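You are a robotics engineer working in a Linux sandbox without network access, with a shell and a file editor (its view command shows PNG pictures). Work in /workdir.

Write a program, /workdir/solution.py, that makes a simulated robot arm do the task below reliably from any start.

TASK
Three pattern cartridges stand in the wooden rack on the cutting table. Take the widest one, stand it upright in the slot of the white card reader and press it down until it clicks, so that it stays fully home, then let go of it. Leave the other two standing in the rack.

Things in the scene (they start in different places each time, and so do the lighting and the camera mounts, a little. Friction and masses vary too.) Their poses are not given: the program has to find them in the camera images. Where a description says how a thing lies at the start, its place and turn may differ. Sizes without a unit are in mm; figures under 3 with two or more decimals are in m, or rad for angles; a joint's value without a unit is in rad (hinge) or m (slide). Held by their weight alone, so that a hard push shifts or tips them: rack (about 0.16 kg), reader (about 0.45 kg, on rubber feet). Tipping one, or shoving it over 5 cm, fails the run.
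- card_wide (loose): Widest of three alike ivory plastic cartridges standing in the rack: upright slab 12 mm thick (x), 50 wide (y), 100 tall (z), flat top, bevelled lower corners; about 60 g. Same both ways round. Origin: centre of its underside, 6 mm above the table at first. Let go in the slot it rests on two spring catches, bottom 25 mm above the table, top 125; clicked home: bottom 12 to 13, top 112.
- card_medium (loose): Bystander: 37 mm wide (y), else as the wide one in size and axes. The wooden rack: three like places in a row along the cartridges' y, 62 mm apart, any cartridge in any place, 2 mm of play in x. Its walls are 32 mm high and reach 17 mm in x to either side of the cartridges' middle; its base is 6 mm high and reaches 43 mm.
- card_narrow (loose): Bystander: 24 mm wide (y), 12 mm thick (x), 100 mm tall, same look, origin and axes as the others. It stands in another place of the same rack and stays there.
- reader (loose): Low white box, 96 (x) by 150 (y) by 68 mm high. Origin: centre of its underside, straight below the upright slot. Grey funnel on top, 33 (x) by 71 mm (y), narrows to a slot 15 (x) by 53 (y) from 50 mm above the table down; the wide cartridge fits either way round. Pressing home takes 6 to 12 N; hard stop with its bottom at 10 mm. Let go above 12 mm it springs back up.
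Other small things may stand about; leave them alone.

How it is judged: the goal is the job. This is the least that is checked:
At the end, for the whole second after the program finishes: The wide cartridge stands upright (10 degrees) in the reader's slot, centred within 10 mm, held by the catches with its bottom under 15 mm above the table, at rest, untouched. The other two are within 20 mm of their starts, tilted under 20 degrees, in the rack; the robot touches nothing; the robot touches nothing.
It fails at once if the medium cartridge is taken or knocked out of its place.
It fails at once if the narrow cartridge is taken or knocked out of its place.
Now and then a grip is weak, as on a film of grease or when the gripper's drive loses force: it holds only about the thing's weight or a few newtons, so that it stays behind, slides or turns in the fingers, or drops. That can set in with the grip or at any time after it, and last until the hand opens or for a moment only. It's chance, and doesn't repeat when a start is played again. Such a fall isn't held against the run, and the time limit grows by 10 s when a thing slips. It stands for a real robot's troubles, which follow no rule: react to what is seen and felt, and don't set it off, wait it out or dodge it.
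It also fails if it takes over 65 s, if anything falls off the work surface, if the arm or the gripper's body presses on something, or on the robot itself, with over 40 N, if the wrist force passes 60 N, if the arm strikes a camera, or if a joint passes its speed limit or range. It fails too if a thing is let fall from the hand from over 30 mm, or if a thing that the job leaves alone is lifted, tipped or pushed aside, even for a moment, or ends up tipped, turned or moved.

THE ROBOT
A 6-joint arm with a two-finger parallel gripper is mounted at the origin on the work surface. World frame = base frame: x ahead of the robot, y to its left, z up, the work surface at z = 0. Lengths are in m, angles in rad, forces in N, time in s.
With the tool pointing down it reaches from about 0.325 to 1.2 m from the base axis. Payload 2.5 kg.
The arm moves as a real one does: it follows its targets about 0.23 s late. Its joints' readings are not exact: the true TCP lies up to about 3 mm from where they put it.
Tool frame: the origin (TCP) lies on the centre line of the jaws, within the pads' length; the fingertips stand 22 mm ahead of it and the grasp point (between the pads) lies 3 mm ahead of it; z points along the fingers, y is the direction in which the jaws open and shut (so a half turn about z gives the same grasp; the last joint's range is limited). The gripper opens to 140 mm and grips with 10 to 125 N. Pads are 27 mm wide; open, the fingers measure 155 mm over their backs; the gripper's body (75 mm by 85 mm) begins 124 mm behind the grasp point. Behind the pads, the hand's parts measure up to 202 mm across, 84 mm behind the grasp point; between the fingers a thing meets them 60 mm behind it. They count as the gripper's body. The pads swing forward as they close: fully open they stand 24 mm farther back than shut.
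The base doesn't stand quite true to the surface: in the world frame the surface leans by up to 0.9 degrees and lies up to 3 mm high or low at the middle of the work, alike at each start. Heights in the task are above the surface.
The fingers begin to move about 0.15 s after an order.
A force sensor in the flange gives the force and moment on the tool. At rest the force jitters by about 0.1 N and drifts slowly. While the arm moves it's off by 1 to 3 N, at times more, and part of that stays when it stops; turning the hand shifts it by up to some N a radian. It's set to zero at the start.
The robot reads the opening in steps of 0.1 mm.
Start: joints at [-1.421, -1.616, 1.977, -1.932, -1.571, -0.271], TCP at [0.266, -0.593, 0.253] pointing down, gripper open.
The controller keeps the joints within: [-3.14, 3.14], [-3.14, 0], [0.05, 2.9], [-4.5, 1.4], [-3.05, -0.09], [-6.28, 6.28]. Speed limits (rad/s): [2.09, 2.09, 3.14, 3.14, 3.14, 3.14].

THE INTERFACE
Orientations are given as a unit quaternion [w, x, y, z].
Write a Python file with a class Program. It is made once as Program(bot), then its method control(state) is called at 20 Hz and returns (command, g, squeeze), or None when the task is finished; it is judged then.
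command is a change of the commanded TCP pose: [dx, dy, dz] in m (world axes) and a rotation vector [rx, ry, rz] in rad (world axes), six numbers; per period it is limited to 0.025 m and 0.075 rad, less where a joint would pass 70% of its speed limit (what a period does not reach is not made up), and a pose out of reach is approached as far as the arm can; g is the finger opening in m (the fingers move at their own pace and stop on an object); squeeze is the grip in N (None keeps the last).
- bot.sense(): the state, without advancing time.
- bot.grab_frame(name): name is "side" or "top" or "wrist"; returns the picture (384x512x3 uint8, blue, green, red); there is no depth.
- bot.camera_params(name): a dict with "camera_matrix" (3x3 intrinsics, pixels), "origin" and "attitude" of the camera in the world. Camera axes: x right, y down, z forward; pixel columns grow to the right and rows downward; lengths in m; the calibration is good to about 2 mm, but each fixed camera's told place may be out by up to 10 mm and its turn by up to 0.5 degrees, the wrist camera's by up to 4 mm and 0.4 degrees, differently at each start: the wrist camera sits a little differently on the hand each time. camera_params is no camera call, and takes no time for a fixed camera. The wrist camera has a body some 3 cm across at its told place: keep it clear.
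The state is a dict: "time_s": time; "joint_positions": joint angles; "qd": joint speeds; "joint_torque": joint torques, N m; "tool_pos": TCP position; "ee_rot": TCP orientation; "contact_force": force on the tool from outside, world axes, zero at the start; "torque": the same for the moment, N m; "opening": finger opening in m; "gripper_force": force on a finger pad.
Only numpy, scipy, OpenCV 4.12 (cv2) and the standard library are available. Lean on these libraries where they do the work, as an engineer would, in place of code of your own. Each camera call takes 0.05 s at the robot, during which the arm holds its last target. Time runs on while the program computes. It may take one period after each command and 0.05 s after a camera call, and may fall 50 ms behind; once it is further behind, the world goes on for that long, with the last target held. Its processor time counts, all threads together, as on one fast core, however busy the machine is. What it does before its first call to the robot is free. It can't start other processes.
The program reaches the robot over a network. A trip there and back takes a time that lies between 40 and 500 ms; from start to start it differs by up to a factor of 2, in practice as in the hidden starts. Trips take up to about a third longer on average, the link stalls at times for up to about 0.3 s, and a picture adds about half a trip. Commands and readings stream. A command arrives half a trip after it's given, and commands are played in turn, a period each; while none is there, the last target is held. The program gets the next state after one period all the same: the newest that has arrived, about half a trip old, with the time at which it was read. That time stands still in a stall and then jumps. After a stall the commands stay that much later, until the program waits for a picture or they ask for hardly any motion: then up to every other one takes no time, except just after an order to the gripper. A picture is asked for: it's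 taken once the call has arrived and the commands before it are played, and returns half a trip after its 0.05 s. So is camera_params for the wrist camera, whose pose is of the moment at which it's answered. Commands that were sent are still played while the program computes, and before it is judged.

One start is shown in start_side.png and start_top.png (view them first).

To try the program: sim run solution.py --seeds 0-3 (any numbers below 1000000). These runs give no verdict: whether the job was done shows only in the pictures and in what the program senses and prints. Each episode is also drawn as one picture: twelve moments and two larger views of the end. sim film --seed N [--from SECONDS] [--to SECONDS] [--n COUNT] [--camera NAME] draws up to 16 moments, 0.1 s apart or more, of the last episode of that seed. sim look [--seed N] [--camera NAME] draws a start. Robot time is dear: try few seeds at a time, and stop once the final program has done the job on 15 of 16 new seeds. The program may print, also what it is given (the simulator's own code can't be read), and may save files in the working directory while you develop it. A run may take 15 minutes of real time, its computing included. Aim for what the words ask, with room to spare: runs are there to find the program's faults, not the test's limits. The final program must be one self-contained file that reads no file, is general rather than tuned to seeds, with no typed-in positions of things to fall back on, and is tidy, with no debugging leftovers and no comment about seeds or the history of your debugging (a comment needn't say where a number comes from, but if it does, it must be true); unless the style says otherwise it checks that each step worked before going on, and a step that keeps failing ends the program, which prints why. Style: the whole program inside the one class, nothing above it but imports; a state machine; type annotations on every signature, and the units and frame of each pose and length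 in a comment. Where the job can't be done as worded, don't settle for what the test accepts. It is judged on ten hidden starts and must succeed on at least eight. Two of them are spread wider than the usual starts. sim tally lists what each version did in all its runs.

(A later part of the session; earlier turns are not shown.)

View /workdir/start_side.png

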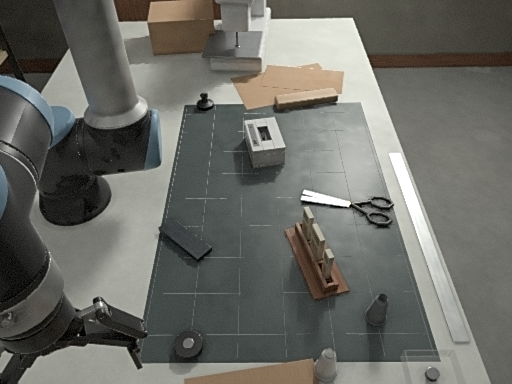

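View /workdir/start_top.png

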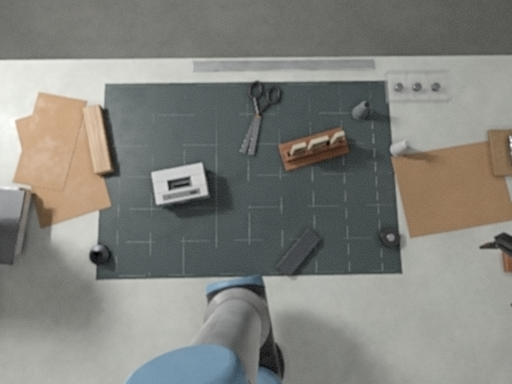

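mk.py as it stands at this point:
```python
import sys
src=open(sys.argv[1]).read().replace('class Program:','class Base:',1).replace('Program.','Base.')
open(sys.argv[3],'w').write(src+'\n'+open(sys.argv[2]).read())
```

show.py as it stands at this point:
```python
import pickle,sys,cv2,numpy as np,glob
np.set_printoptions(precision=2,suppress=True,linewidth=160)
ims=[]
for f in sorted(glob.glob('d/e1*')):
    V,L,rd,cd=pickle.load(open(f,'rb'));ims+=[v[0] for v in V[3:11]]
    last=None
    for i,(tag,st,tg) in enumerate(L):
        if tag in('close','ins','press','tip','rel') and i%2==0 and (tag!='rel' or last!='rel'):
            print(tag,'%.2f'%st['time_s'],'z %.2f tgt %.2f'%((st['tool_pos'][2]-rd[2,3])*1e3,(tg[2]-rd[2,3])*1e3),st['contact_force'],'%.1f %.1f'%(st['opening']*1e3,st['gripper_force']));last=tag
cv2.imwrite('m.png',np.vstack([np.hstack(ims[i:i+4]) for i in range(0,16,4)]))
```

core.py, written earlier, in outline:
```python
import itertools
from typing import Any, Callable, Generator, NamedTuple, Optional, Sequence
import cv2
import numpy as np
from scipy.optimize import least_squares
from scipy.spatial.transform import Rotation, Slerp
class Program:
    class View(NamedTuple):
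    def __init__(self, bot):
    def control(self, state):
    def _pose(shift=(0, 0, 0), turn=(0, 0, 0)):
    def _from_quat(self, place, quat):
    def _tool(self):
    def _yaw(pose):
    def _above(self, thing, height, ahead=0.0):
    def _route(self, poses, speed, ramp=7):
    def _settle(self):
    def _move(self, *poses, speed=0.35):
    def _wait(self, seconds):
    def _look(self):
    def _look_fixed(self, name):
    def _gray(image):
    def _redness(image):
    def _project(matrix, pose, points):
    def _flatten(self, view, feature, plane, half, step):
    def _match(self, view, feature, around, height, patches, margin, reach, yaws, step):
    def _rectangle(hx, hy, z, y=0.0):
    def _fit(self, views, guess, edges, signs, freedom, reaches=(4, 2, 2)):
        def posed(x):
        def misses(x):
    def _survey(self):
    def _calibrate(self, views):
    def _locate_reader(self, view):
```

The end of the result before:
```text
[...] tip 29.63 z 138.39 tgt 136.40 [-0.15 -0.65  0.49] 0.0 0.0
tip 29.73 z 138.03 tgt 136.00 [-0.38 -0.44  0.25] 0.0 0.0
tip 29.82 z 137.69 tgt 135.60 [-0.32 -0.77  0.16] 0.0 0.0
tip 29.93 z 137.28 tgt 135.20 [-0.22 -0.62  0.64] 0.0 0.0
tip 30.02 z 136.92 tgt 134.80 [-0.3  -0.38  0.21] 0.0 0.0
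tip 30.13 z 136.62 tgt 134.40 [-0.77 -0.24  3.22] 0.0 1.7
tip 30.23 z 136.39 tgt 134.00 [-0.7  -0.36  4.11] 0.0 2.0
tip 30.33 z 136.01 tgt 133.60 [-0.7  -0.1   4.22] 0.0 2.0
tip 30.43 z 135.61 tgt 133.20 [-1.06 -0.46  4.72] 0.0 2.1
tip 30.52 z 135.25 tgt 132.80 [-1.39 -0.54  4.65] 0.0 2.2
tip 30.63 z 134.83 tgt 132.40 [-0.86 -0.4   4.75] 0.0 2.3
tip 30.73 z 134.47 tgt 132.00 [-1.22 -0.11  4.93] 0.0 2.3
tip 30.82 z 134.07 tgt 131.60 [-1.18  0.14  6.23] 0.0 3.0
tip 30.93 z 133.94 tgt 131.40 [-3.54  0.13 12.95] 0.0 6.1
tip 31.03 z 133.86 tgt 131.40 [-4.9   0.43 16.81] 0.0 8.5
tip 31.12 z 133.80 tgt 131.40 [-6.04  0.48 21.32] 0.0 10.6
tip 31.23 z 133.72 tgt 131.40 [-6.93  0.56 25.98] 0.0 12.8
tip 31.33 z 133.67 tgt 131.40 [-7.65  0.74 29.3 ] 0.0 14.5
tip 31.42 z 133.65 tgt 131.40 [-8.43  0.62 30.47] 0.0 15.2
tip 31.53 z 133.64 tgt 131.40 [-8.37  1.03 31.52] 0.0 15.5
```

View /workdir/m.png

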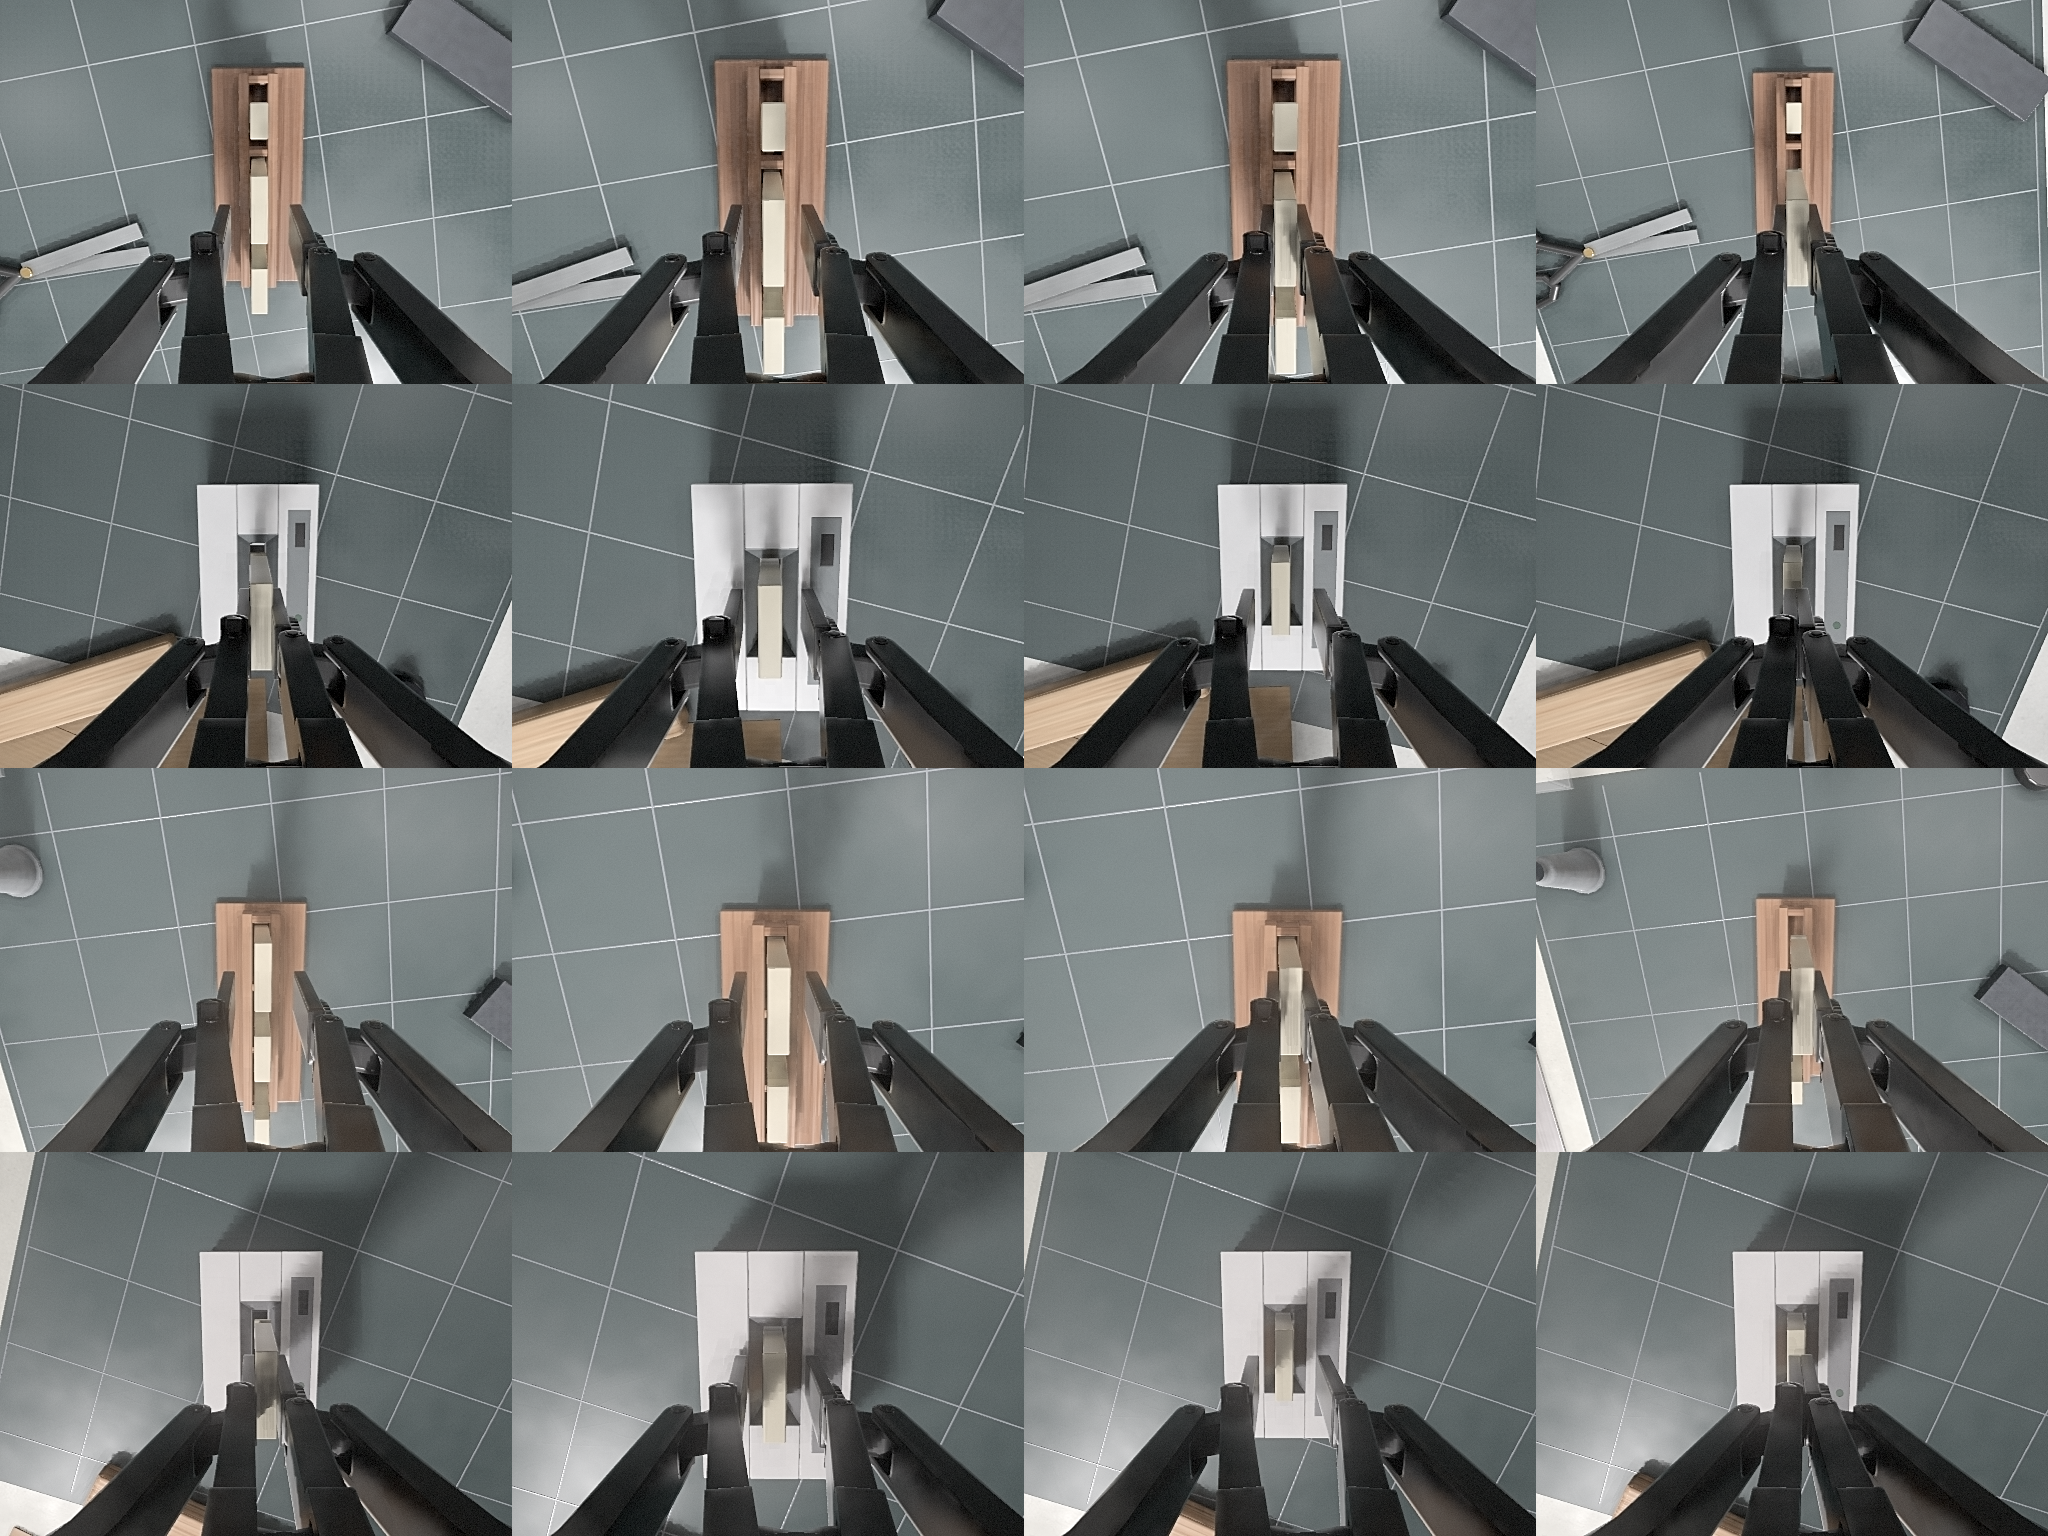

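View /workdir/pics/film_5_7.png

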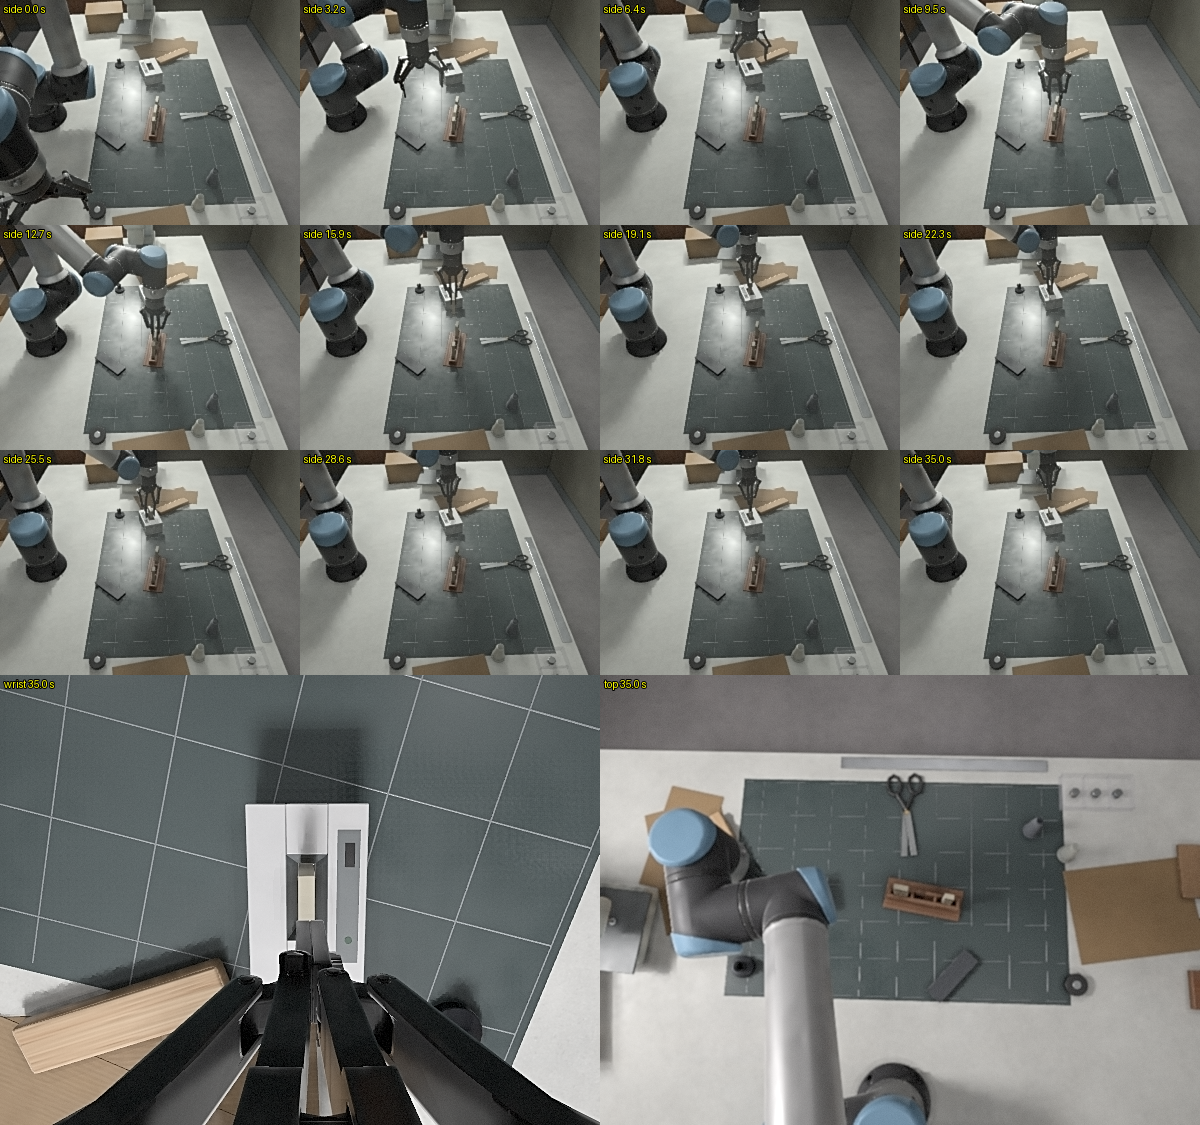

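```bash
cd /workdir; cat > exp2.py <<'E'
import pickle
np.set_printoptions(precision=2,suppress=True,linewidth=160)
class Program(Base):
    def _look(s):
        v=super()._look(); s.views.append(tuple(v)); return v
    def _run(s):
        s.views=[]
        s._survey(); v0=s._look()
        yield from s._move(s._above(s.reader,.25,.02),s._above(s.reader,.16,.02)); v1=s._look()
        s._calibrate([v0,v1]); s._locate_reader(v1._replace(camera=v1.tool@s.mount))
        yield from s._move(s._above(s.rack,.17,-.02)); s._locate_row(s._look())
        s.opening=.036
        yield from s._move(s._above(s.card,.15))
        yield from s._move(s._above(s.card,.087),speed=.15)
        s.opening=0;s.squeeze=20
        yield from s._wait(.8)
        side=np.sign((np.linalg.inv(s.rack)@s.reader)[0,3])
        out=s.card@s._pose((.08*side,0,0))
        r=s._route([s._above(s.card,.087+.08),s._above(out,.087+.1),s._above(s.reader,.087+.105)],.3)
        k=int(len(r)*(.5+.25*np.random.default_rng().random()))
        for i,p in enumerate(r):
            if i==k: s.opening=.02; at=p.copy()
            yield p
        s.opening=.14
        at[2,3]=0; at[:3,:3]=s.reader[:3,:3]
        for dx in(-.06,.06):
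            yield from s._move(s._above(at@s._pose((dx,0,0)),.24)); s._look()
        pickle.dump((s.views,s.reader,s.rack,s.card),open('d/e2_%d.pkl'%(s.reader[0,3]*1e3),'wb'))
E
python3 mk.py core.py exp2.py run1.py; sim run run1.py --seeds 2,5,8,10 | grep -v '(0\.0'
cat > show.py <<'E'
import pickle,sys,cv2,numpy as np,glob
def iv(im):
    f=cv2.GaussianBlur(im.astype(np.float32),(0,0),.8);b,g,r=cv2.split(f)
    return ((g-b)-1.5*np.maximum(r-g,0))/(g+40)
ims=[]
for f in sorted(glob.glob('d/e2*')): ims+=[v[0] for v in pickle.load(open(f,'rb'))[0][-2:]]
for f in sorted(glob.glob('d/e1*')): V=pickle.load(open(f,'rb'))[0];ims+=[V[7][0],V[9][0]]
o=[]
for im in ims: o+=[im,cv2.cvtColor(np.clip(iv(im)*1500+60,0,255).astype(np.uint8),cv2.COLOR_GRAY2BGR)]
cv2.imwrite('m.png',np.vstack([np.hstack(o[i:i+4]) for i in range(0,len(o),4)]))
E
python3 show.py
```

View /workdir/m.png

```text
seed 2: ran (17.59 s, 0.38 s of it while the program computed)
  peaks (forces smoothed over 0.04 s; joint_speed as a share of its limit): {'wrist_N': 1.89, 'joint_speed': 0.36}
  printed:
    survey 0.8767682909965515 0.8699426651000977 [ 0.54 -0.05  0.  ] [0.51 0.26 0.  ]
    pads [-3.34  2.56  1.29] [1.   1.   1.   0.75]
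    reader 0.8508990406990051 [530.39 -50.16  -1.75] [1. 1. 1. 1. 1. 1. 1. 1.]
    row 0.809559166431427 [503.59 257.4   -0.93] [ 0.01 -0.07 -0.  ] [1. 1. 1. 1.]
seed 5: ran (18.6 s, 0.4 s of it while the program computed)
  peaks (forces smoothed over 0.04 s; joint_speed as a share of its limit): {'wrist_N': 1.96, 'joint_speed': 0.41}
  printed:
    survey 0.8443678021430969 0.8850445747375488 [0.53 0.29 0.  ] [ 0.58 -0.21  0.  ]
    pads [2.84 2.3  0.87] [1.   0.95 0.8  0.65]
    reader 0.8058600425720215 [532.23 287.89  -2.81] [1. 1. 1. 1. 1. 1. 1. 1.]
    row 0.8402369022369385 [ 580.85 -213.49   -4.52] [ 0.01  0.09 -0.02] [1. 1. 1. 1.]
seed 8: ran (16.44 s, 0.39 s of it while the program computed)
  peaks (forces smoothed over 0.04 s; joint_speed as a share of its limit): {'wrist_N': 2.05, 'joint_speed': 0.3}
  printed:
    survey 0.8699410557746887 0.899089515209198 [ 0.59 -0.17  0.  ] [0.51 0.13 0.  ]
    pads [-1.5   0.55 -0.2 ] [1.  1.  1.  0.6]
    reader 0.869182825088501 [ 589.53 -165.5    -2.36] [1.  1.  1.  1.  1.  1.  0.1 1. ]
    row 0.8624715805053711 [506.81 136.07  -1.46] [-0.02 -0.12 -0.02] [1. 1. 1. 1.]
seed 10: ran (16.41 s, 0.37 s of it while the program computed)
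  peaks (forces smoothed over 0.04 s; joint_speed as a share of its limit): {'wrist_N': 2.05, 'joint_speed': 0.33}
  printed:
    survey 0.8440040946006775 0.9108859300613403 [ 0.51 -0.29  0.  ] [0.46 0.1  0.  ]
    pads [-2.13 -1.48  1.1 ] [1.   1.   0.95 0.9 ]
    reader 0.8476726412773132 [ 516.12 -290.81   -3.57] [1.  1.  1.  1.  1.  1.  0.8 1. ]
    row 0.8728729486465454 [466.4  103.03  -3.23] [ 0.   -0.11 -0.03] [1. 1. 1. 1.]
seed 2 drawn, picture: /workdir/pics/film_9_2.png
seed 5 drawn, picture: /workdir/pics/film_9_5.png
seed 8 drawn, picture: /workdir/pics/film_9_8.png
seed 10 drawn, picture: /workdir/pics/film_9_10.png
4 run
```

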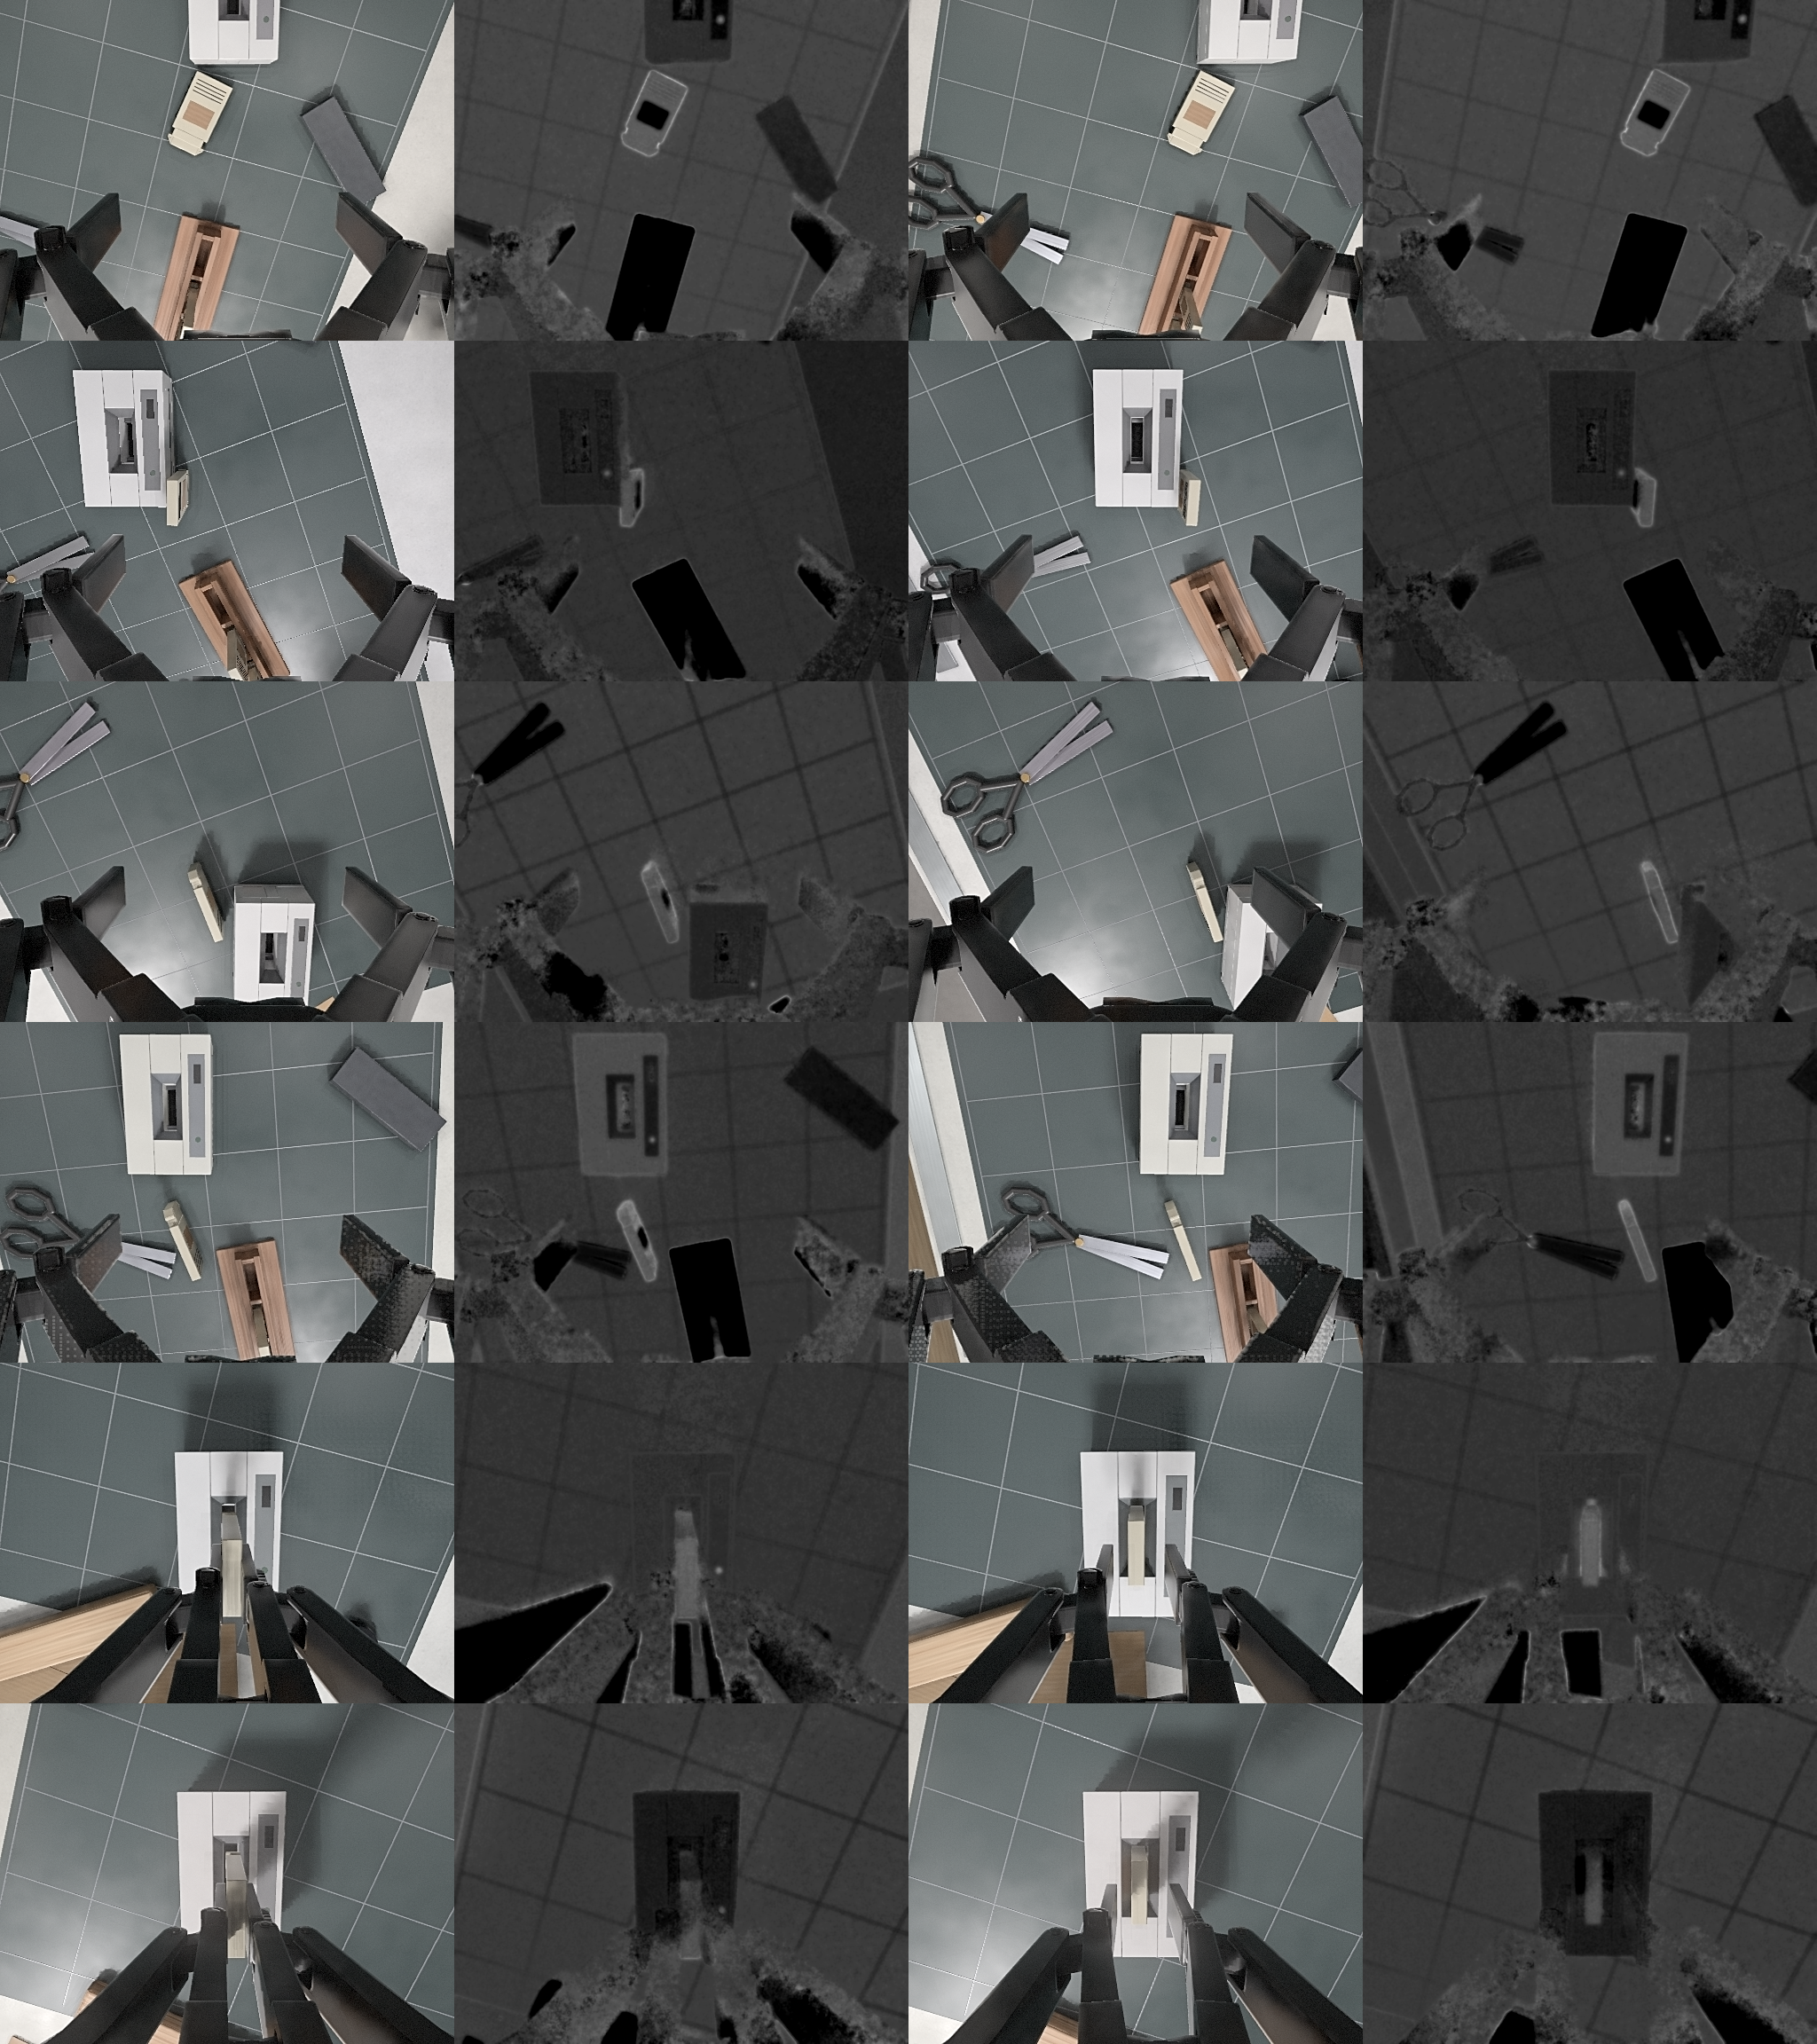

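```bash
cd /workdir; cat > show.py <<'E'
import pickle,sys,cv2,numpy as np,glob
from core import Program
p=Program.__new__(Program)
def white(v,rd):
    v=p.View(*v);return np.median(p._flatten(v,v.image,rd@p._pose((0,0,.068)),(.044,.07),.002).reshape(-1,3),0)
def white(v,rd):
    v=p.View(*v);px=p._flatten(v,v.image,rd@p._pose((0,0,.068)),(.044,.07),.002).reshape(-1,3).astype(float)
    s=px.sum(1);return px[s>=np.median(s)].mean(0)
def iv(im,w):
    f=cv2.GaussianBlur(im.astype(np.float32),(0,0),.7)*(w.mean()/w).astype(np.float32);b,g,r=cv2.split(f)
    y=(g+r)/2-b
    return (y-1.6*abs(r-g-.15*y))/(g+40)*(g>50)
ims=[]
for f in sorted(glob.glob('d/e2*')): V,rd,*_=pickle.load(open(f,'rb'));w=white(V[1],rd);print(w);ims+=[(v[0],w) for v in V[-2:-1]]+[(V[2][0],w)]
for f in sorted(glob.glob('d/e1*')): V,_,rd,_=pickle.load(open(f,'rb'));w=white(V[1],rd);print(w);ims+=[(V[7][0],w),(V[9][0],w)]
o=[]
for im,w in ims: o+=[im,cv2.cvtColor(np.clip(iv(im,w)*1500+60,0,255).astype(np.uint8),cv2.COLOR_GRAY2BGR)]
cv2.imwrite('m.png',np.vstack([np.hstack(o[i:i+4]) for i in range(0,len(o),4)]))
z=lambda im,x,y:cv2.resize(im[y:y+130,x:x+100],None,fx=6,fy=6,interpolation=cv2.INTER_CUBIC)
cv2.imwrite('m0.png',np.hstack([z(ims[0][0],175,65),z(ims[8][0],210,160),z(ims[10][0],210,160)]))
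for i,(x,y) in((0,(215,150)),(0,(225,128)),(8,(262,230)),(10,(265,230)),(10,(265,185)),(11,(256,190)),(11,(280,190))): print(ims[i][0][y-1:y+2,x-1:x+2].mean((0,1))*ims[i][1].mean()/ims[i][1])
E
python3 show.py
```

View /workdir/m.png

View /workdir/m0.png

```text
[217.48209877 218.93703704 221.76666667]
[222.48583744 221.07881773 223.17918719]
[221.44856459 221.46291866 224.21650718]
[204.01125  209.43625  211.349375]
[223.05093168 221.73478261 222.22236025]
[215.0550402  215.57452072 219.90166976]
[187.97248942 205.42906054 211.49180553]
[130.69524309 155.43575529 183.13167776]
[156.82905983 170.90661099 175.86768642]
[76.85619455 82.25925501 85.02322636]
[150.91150738 155.46552136 158.21332328]
[111.36305741 120.93004609 125.23395326]
[63.86010335 66.7238794  70.45094658]
```

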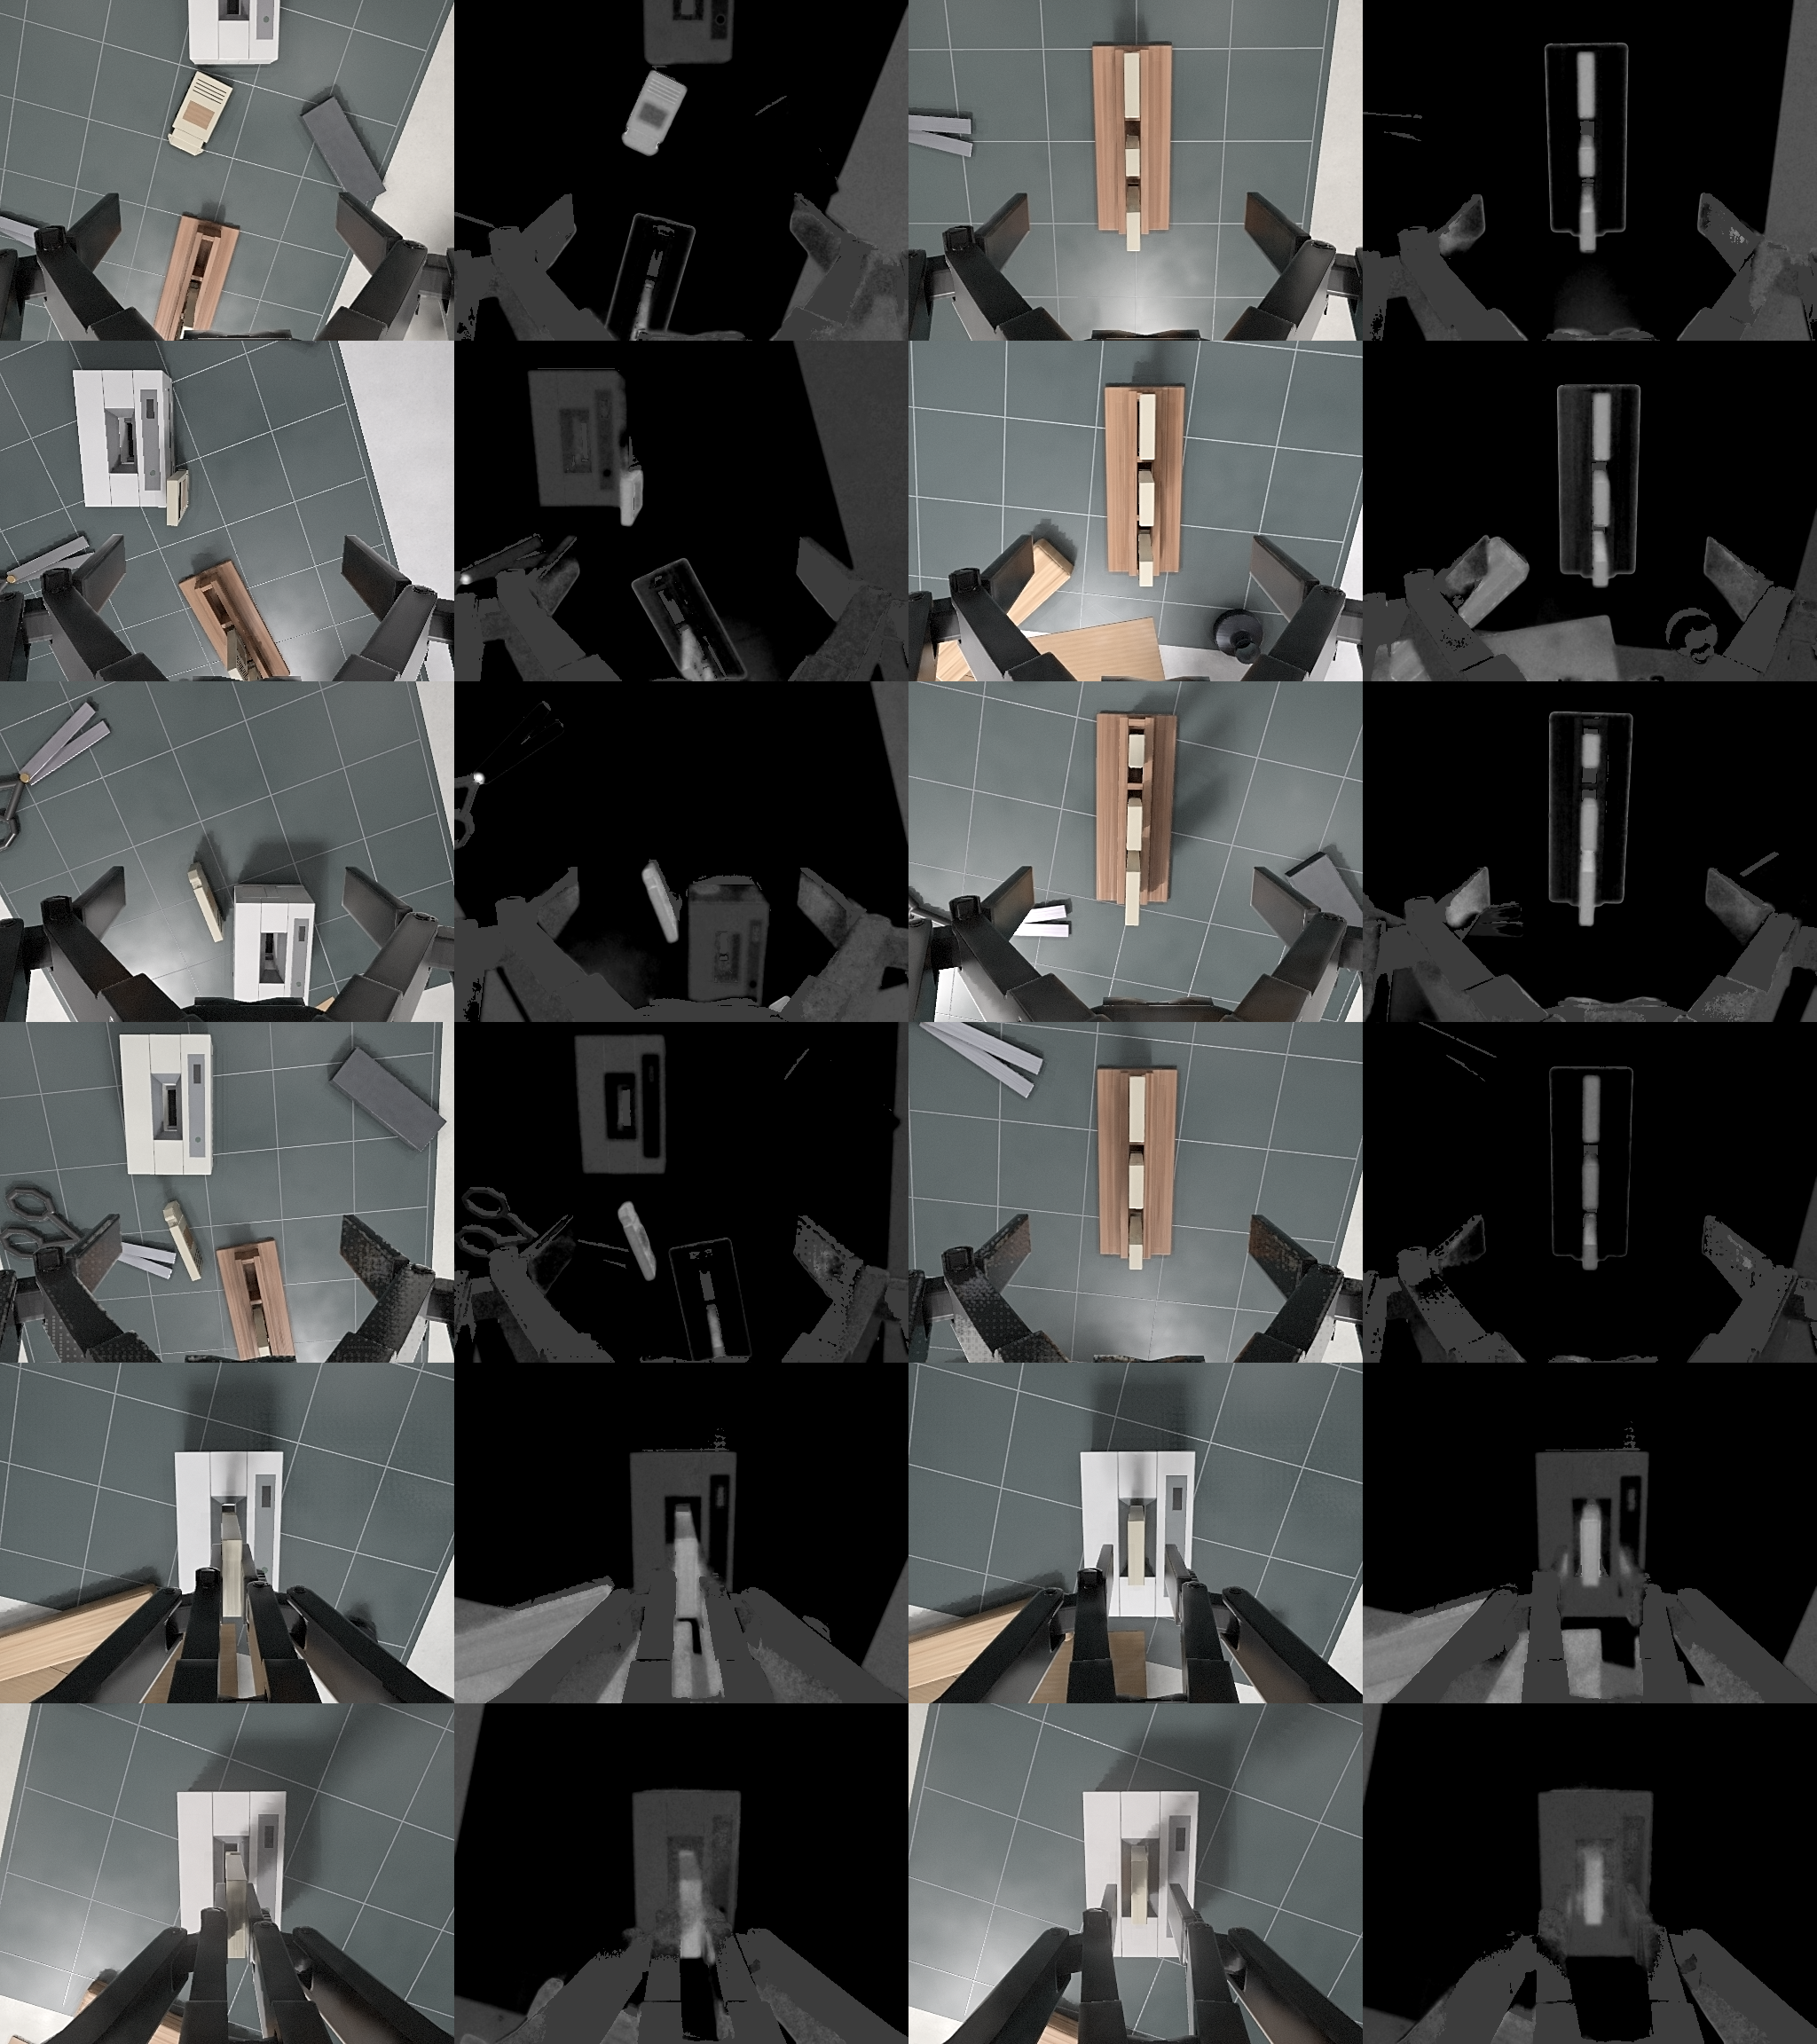

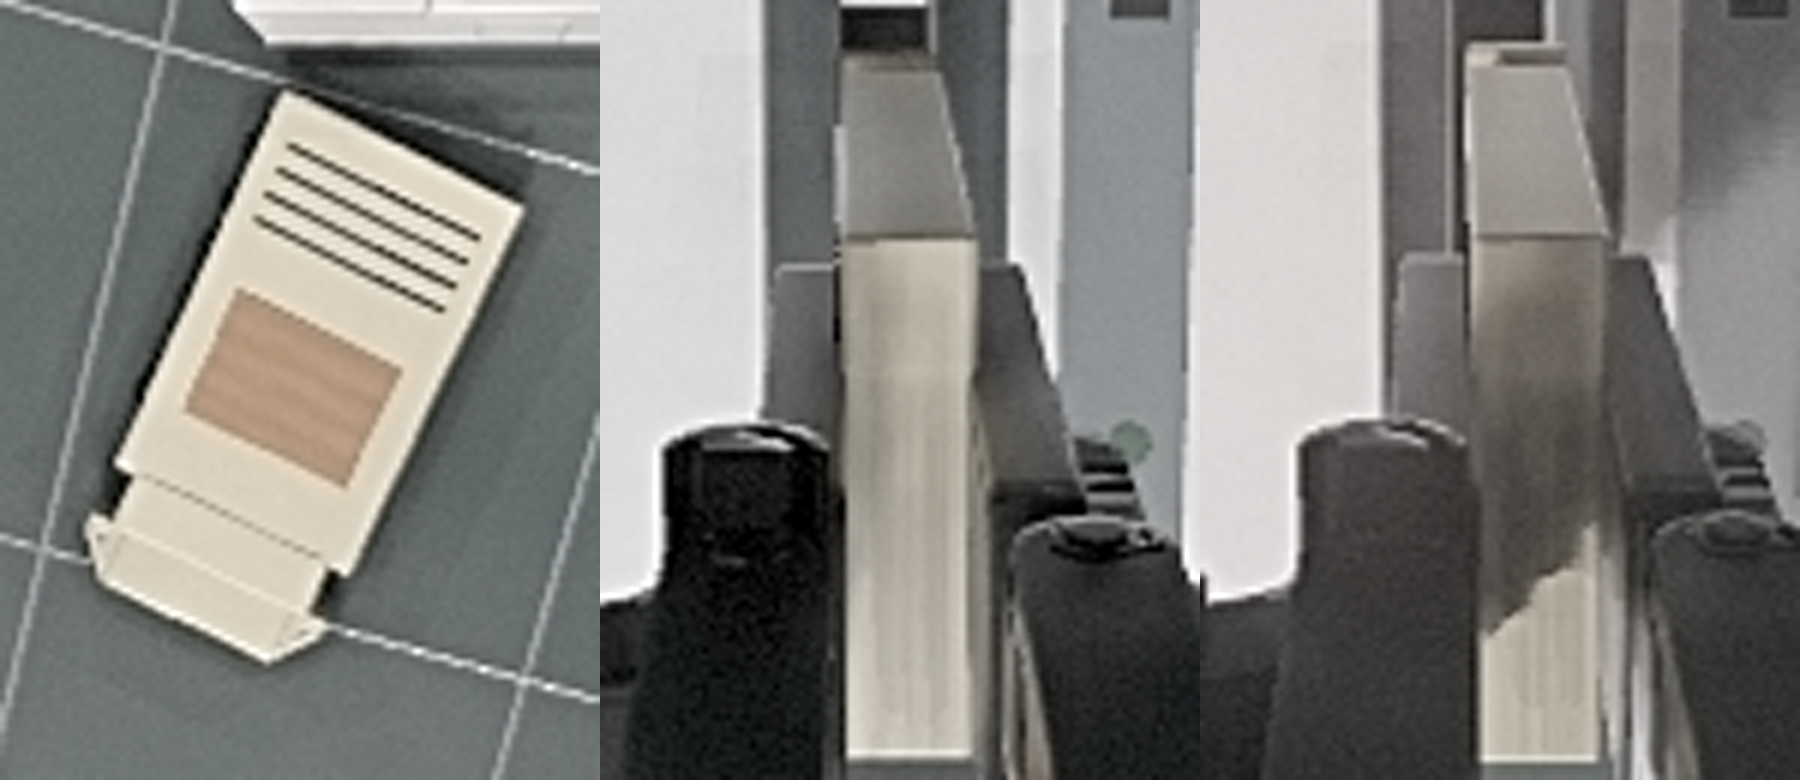

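```bash
cd /workdir; cat > t3.py <<'E'
import pickle,cv2,numpy as np,glob
from core import Program
p=Program.__new__(Program)
V,rd,rk,cd=pickle.load(open('d/e2_530.pkl','rb'));o=[]
for v in V[-2:]:
    v=p.View(*v);a=p._pose((rd[0,3],rd[1,3]+.15,rd[2,3]))
    s,T=p._match(v,p._gray(v.image),a,.012,[(0,.025,.05,1)],.01,.06,np.radians(np.arange(-30,30,1)),.001)
    T,h=p._fit([v],T,p._rectangle(.025,.05,.012),-1,[.003,.003,1e-4,1e-4,1e-4,.03]);print(s,h,T[:3,3])
    im=p._flatten(v,v.image,T@p._pose((0,0,.012)),(.035,.06),.000125)
    for z in range(-50,51,10): cv2.line(im,(0,480+8*z),(60,480+8*z),(0,0,255),1)
    for y in (-25,-20,-15,15,20,25): cv2.line(im,(280+8*y,890),(280+8*y,960),(0,0,255),1)
    o.append(im)
cv2.imwrite('m.png',np.hstack(o))
E
python3 t3.py
```

View /workdir/m.png

```text
0.32635021209716797 [0.  0.6 0.1 0. ] [ 0.55241472  0.16138305 -0.00174592]
0.3899253308773041 [0.1 0.  0.3 0.6] [ 0.478714    0.07894679 -0.00173725]
```

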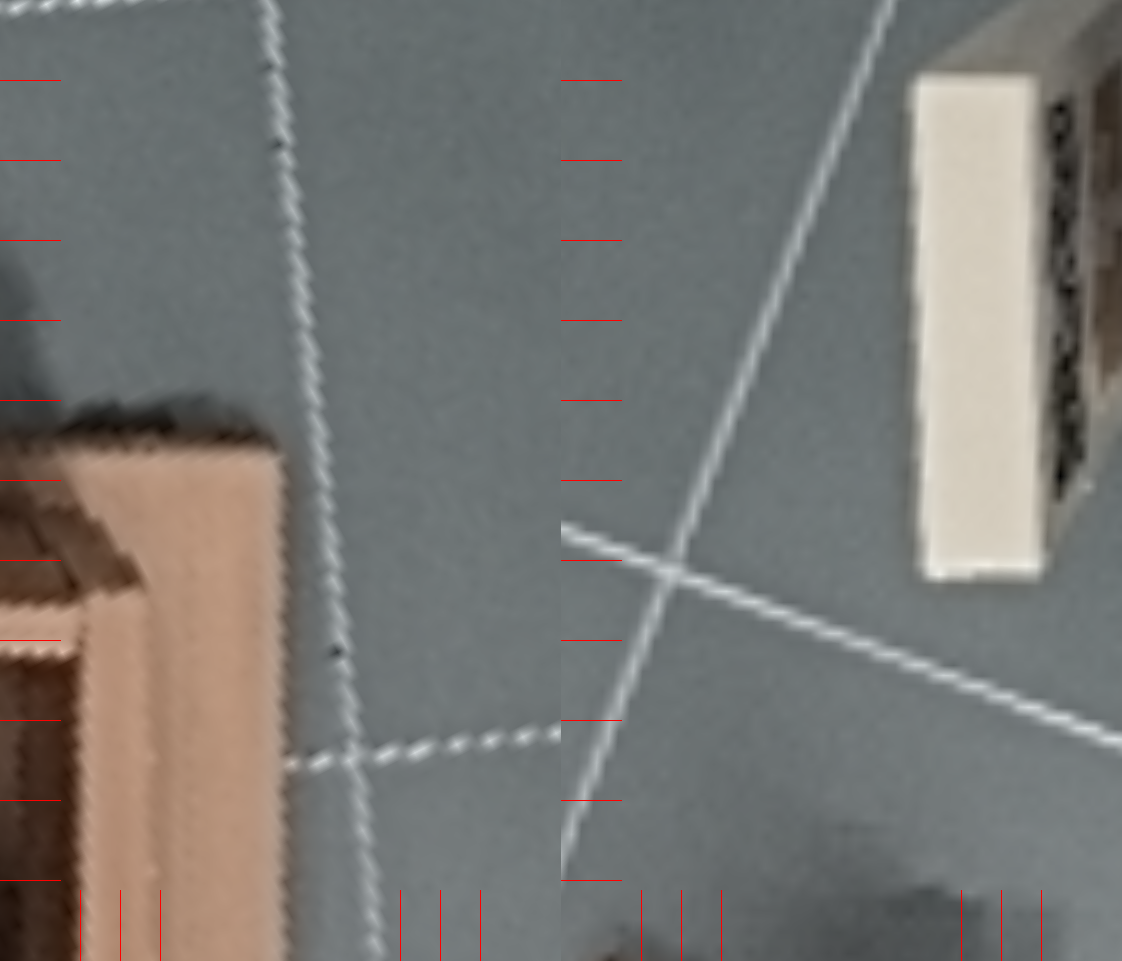

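```bash
cd /workdir; sed -i "s/e2_530/e2_516/; s/np.arange(-30,30,1)/np.arange(-60,60,1)/" t3.py; python3 t3.py
```

View /workdir/m.png

```text
0.836463987827301 [1.  0.9 1.  0.9] [ 0.52153276 -0.14322418 -0.00355767]
0.84372878074646 [1.  0.9 1.  0.9] [ 0.52180323 -0.14343802 -0.00356852]
```

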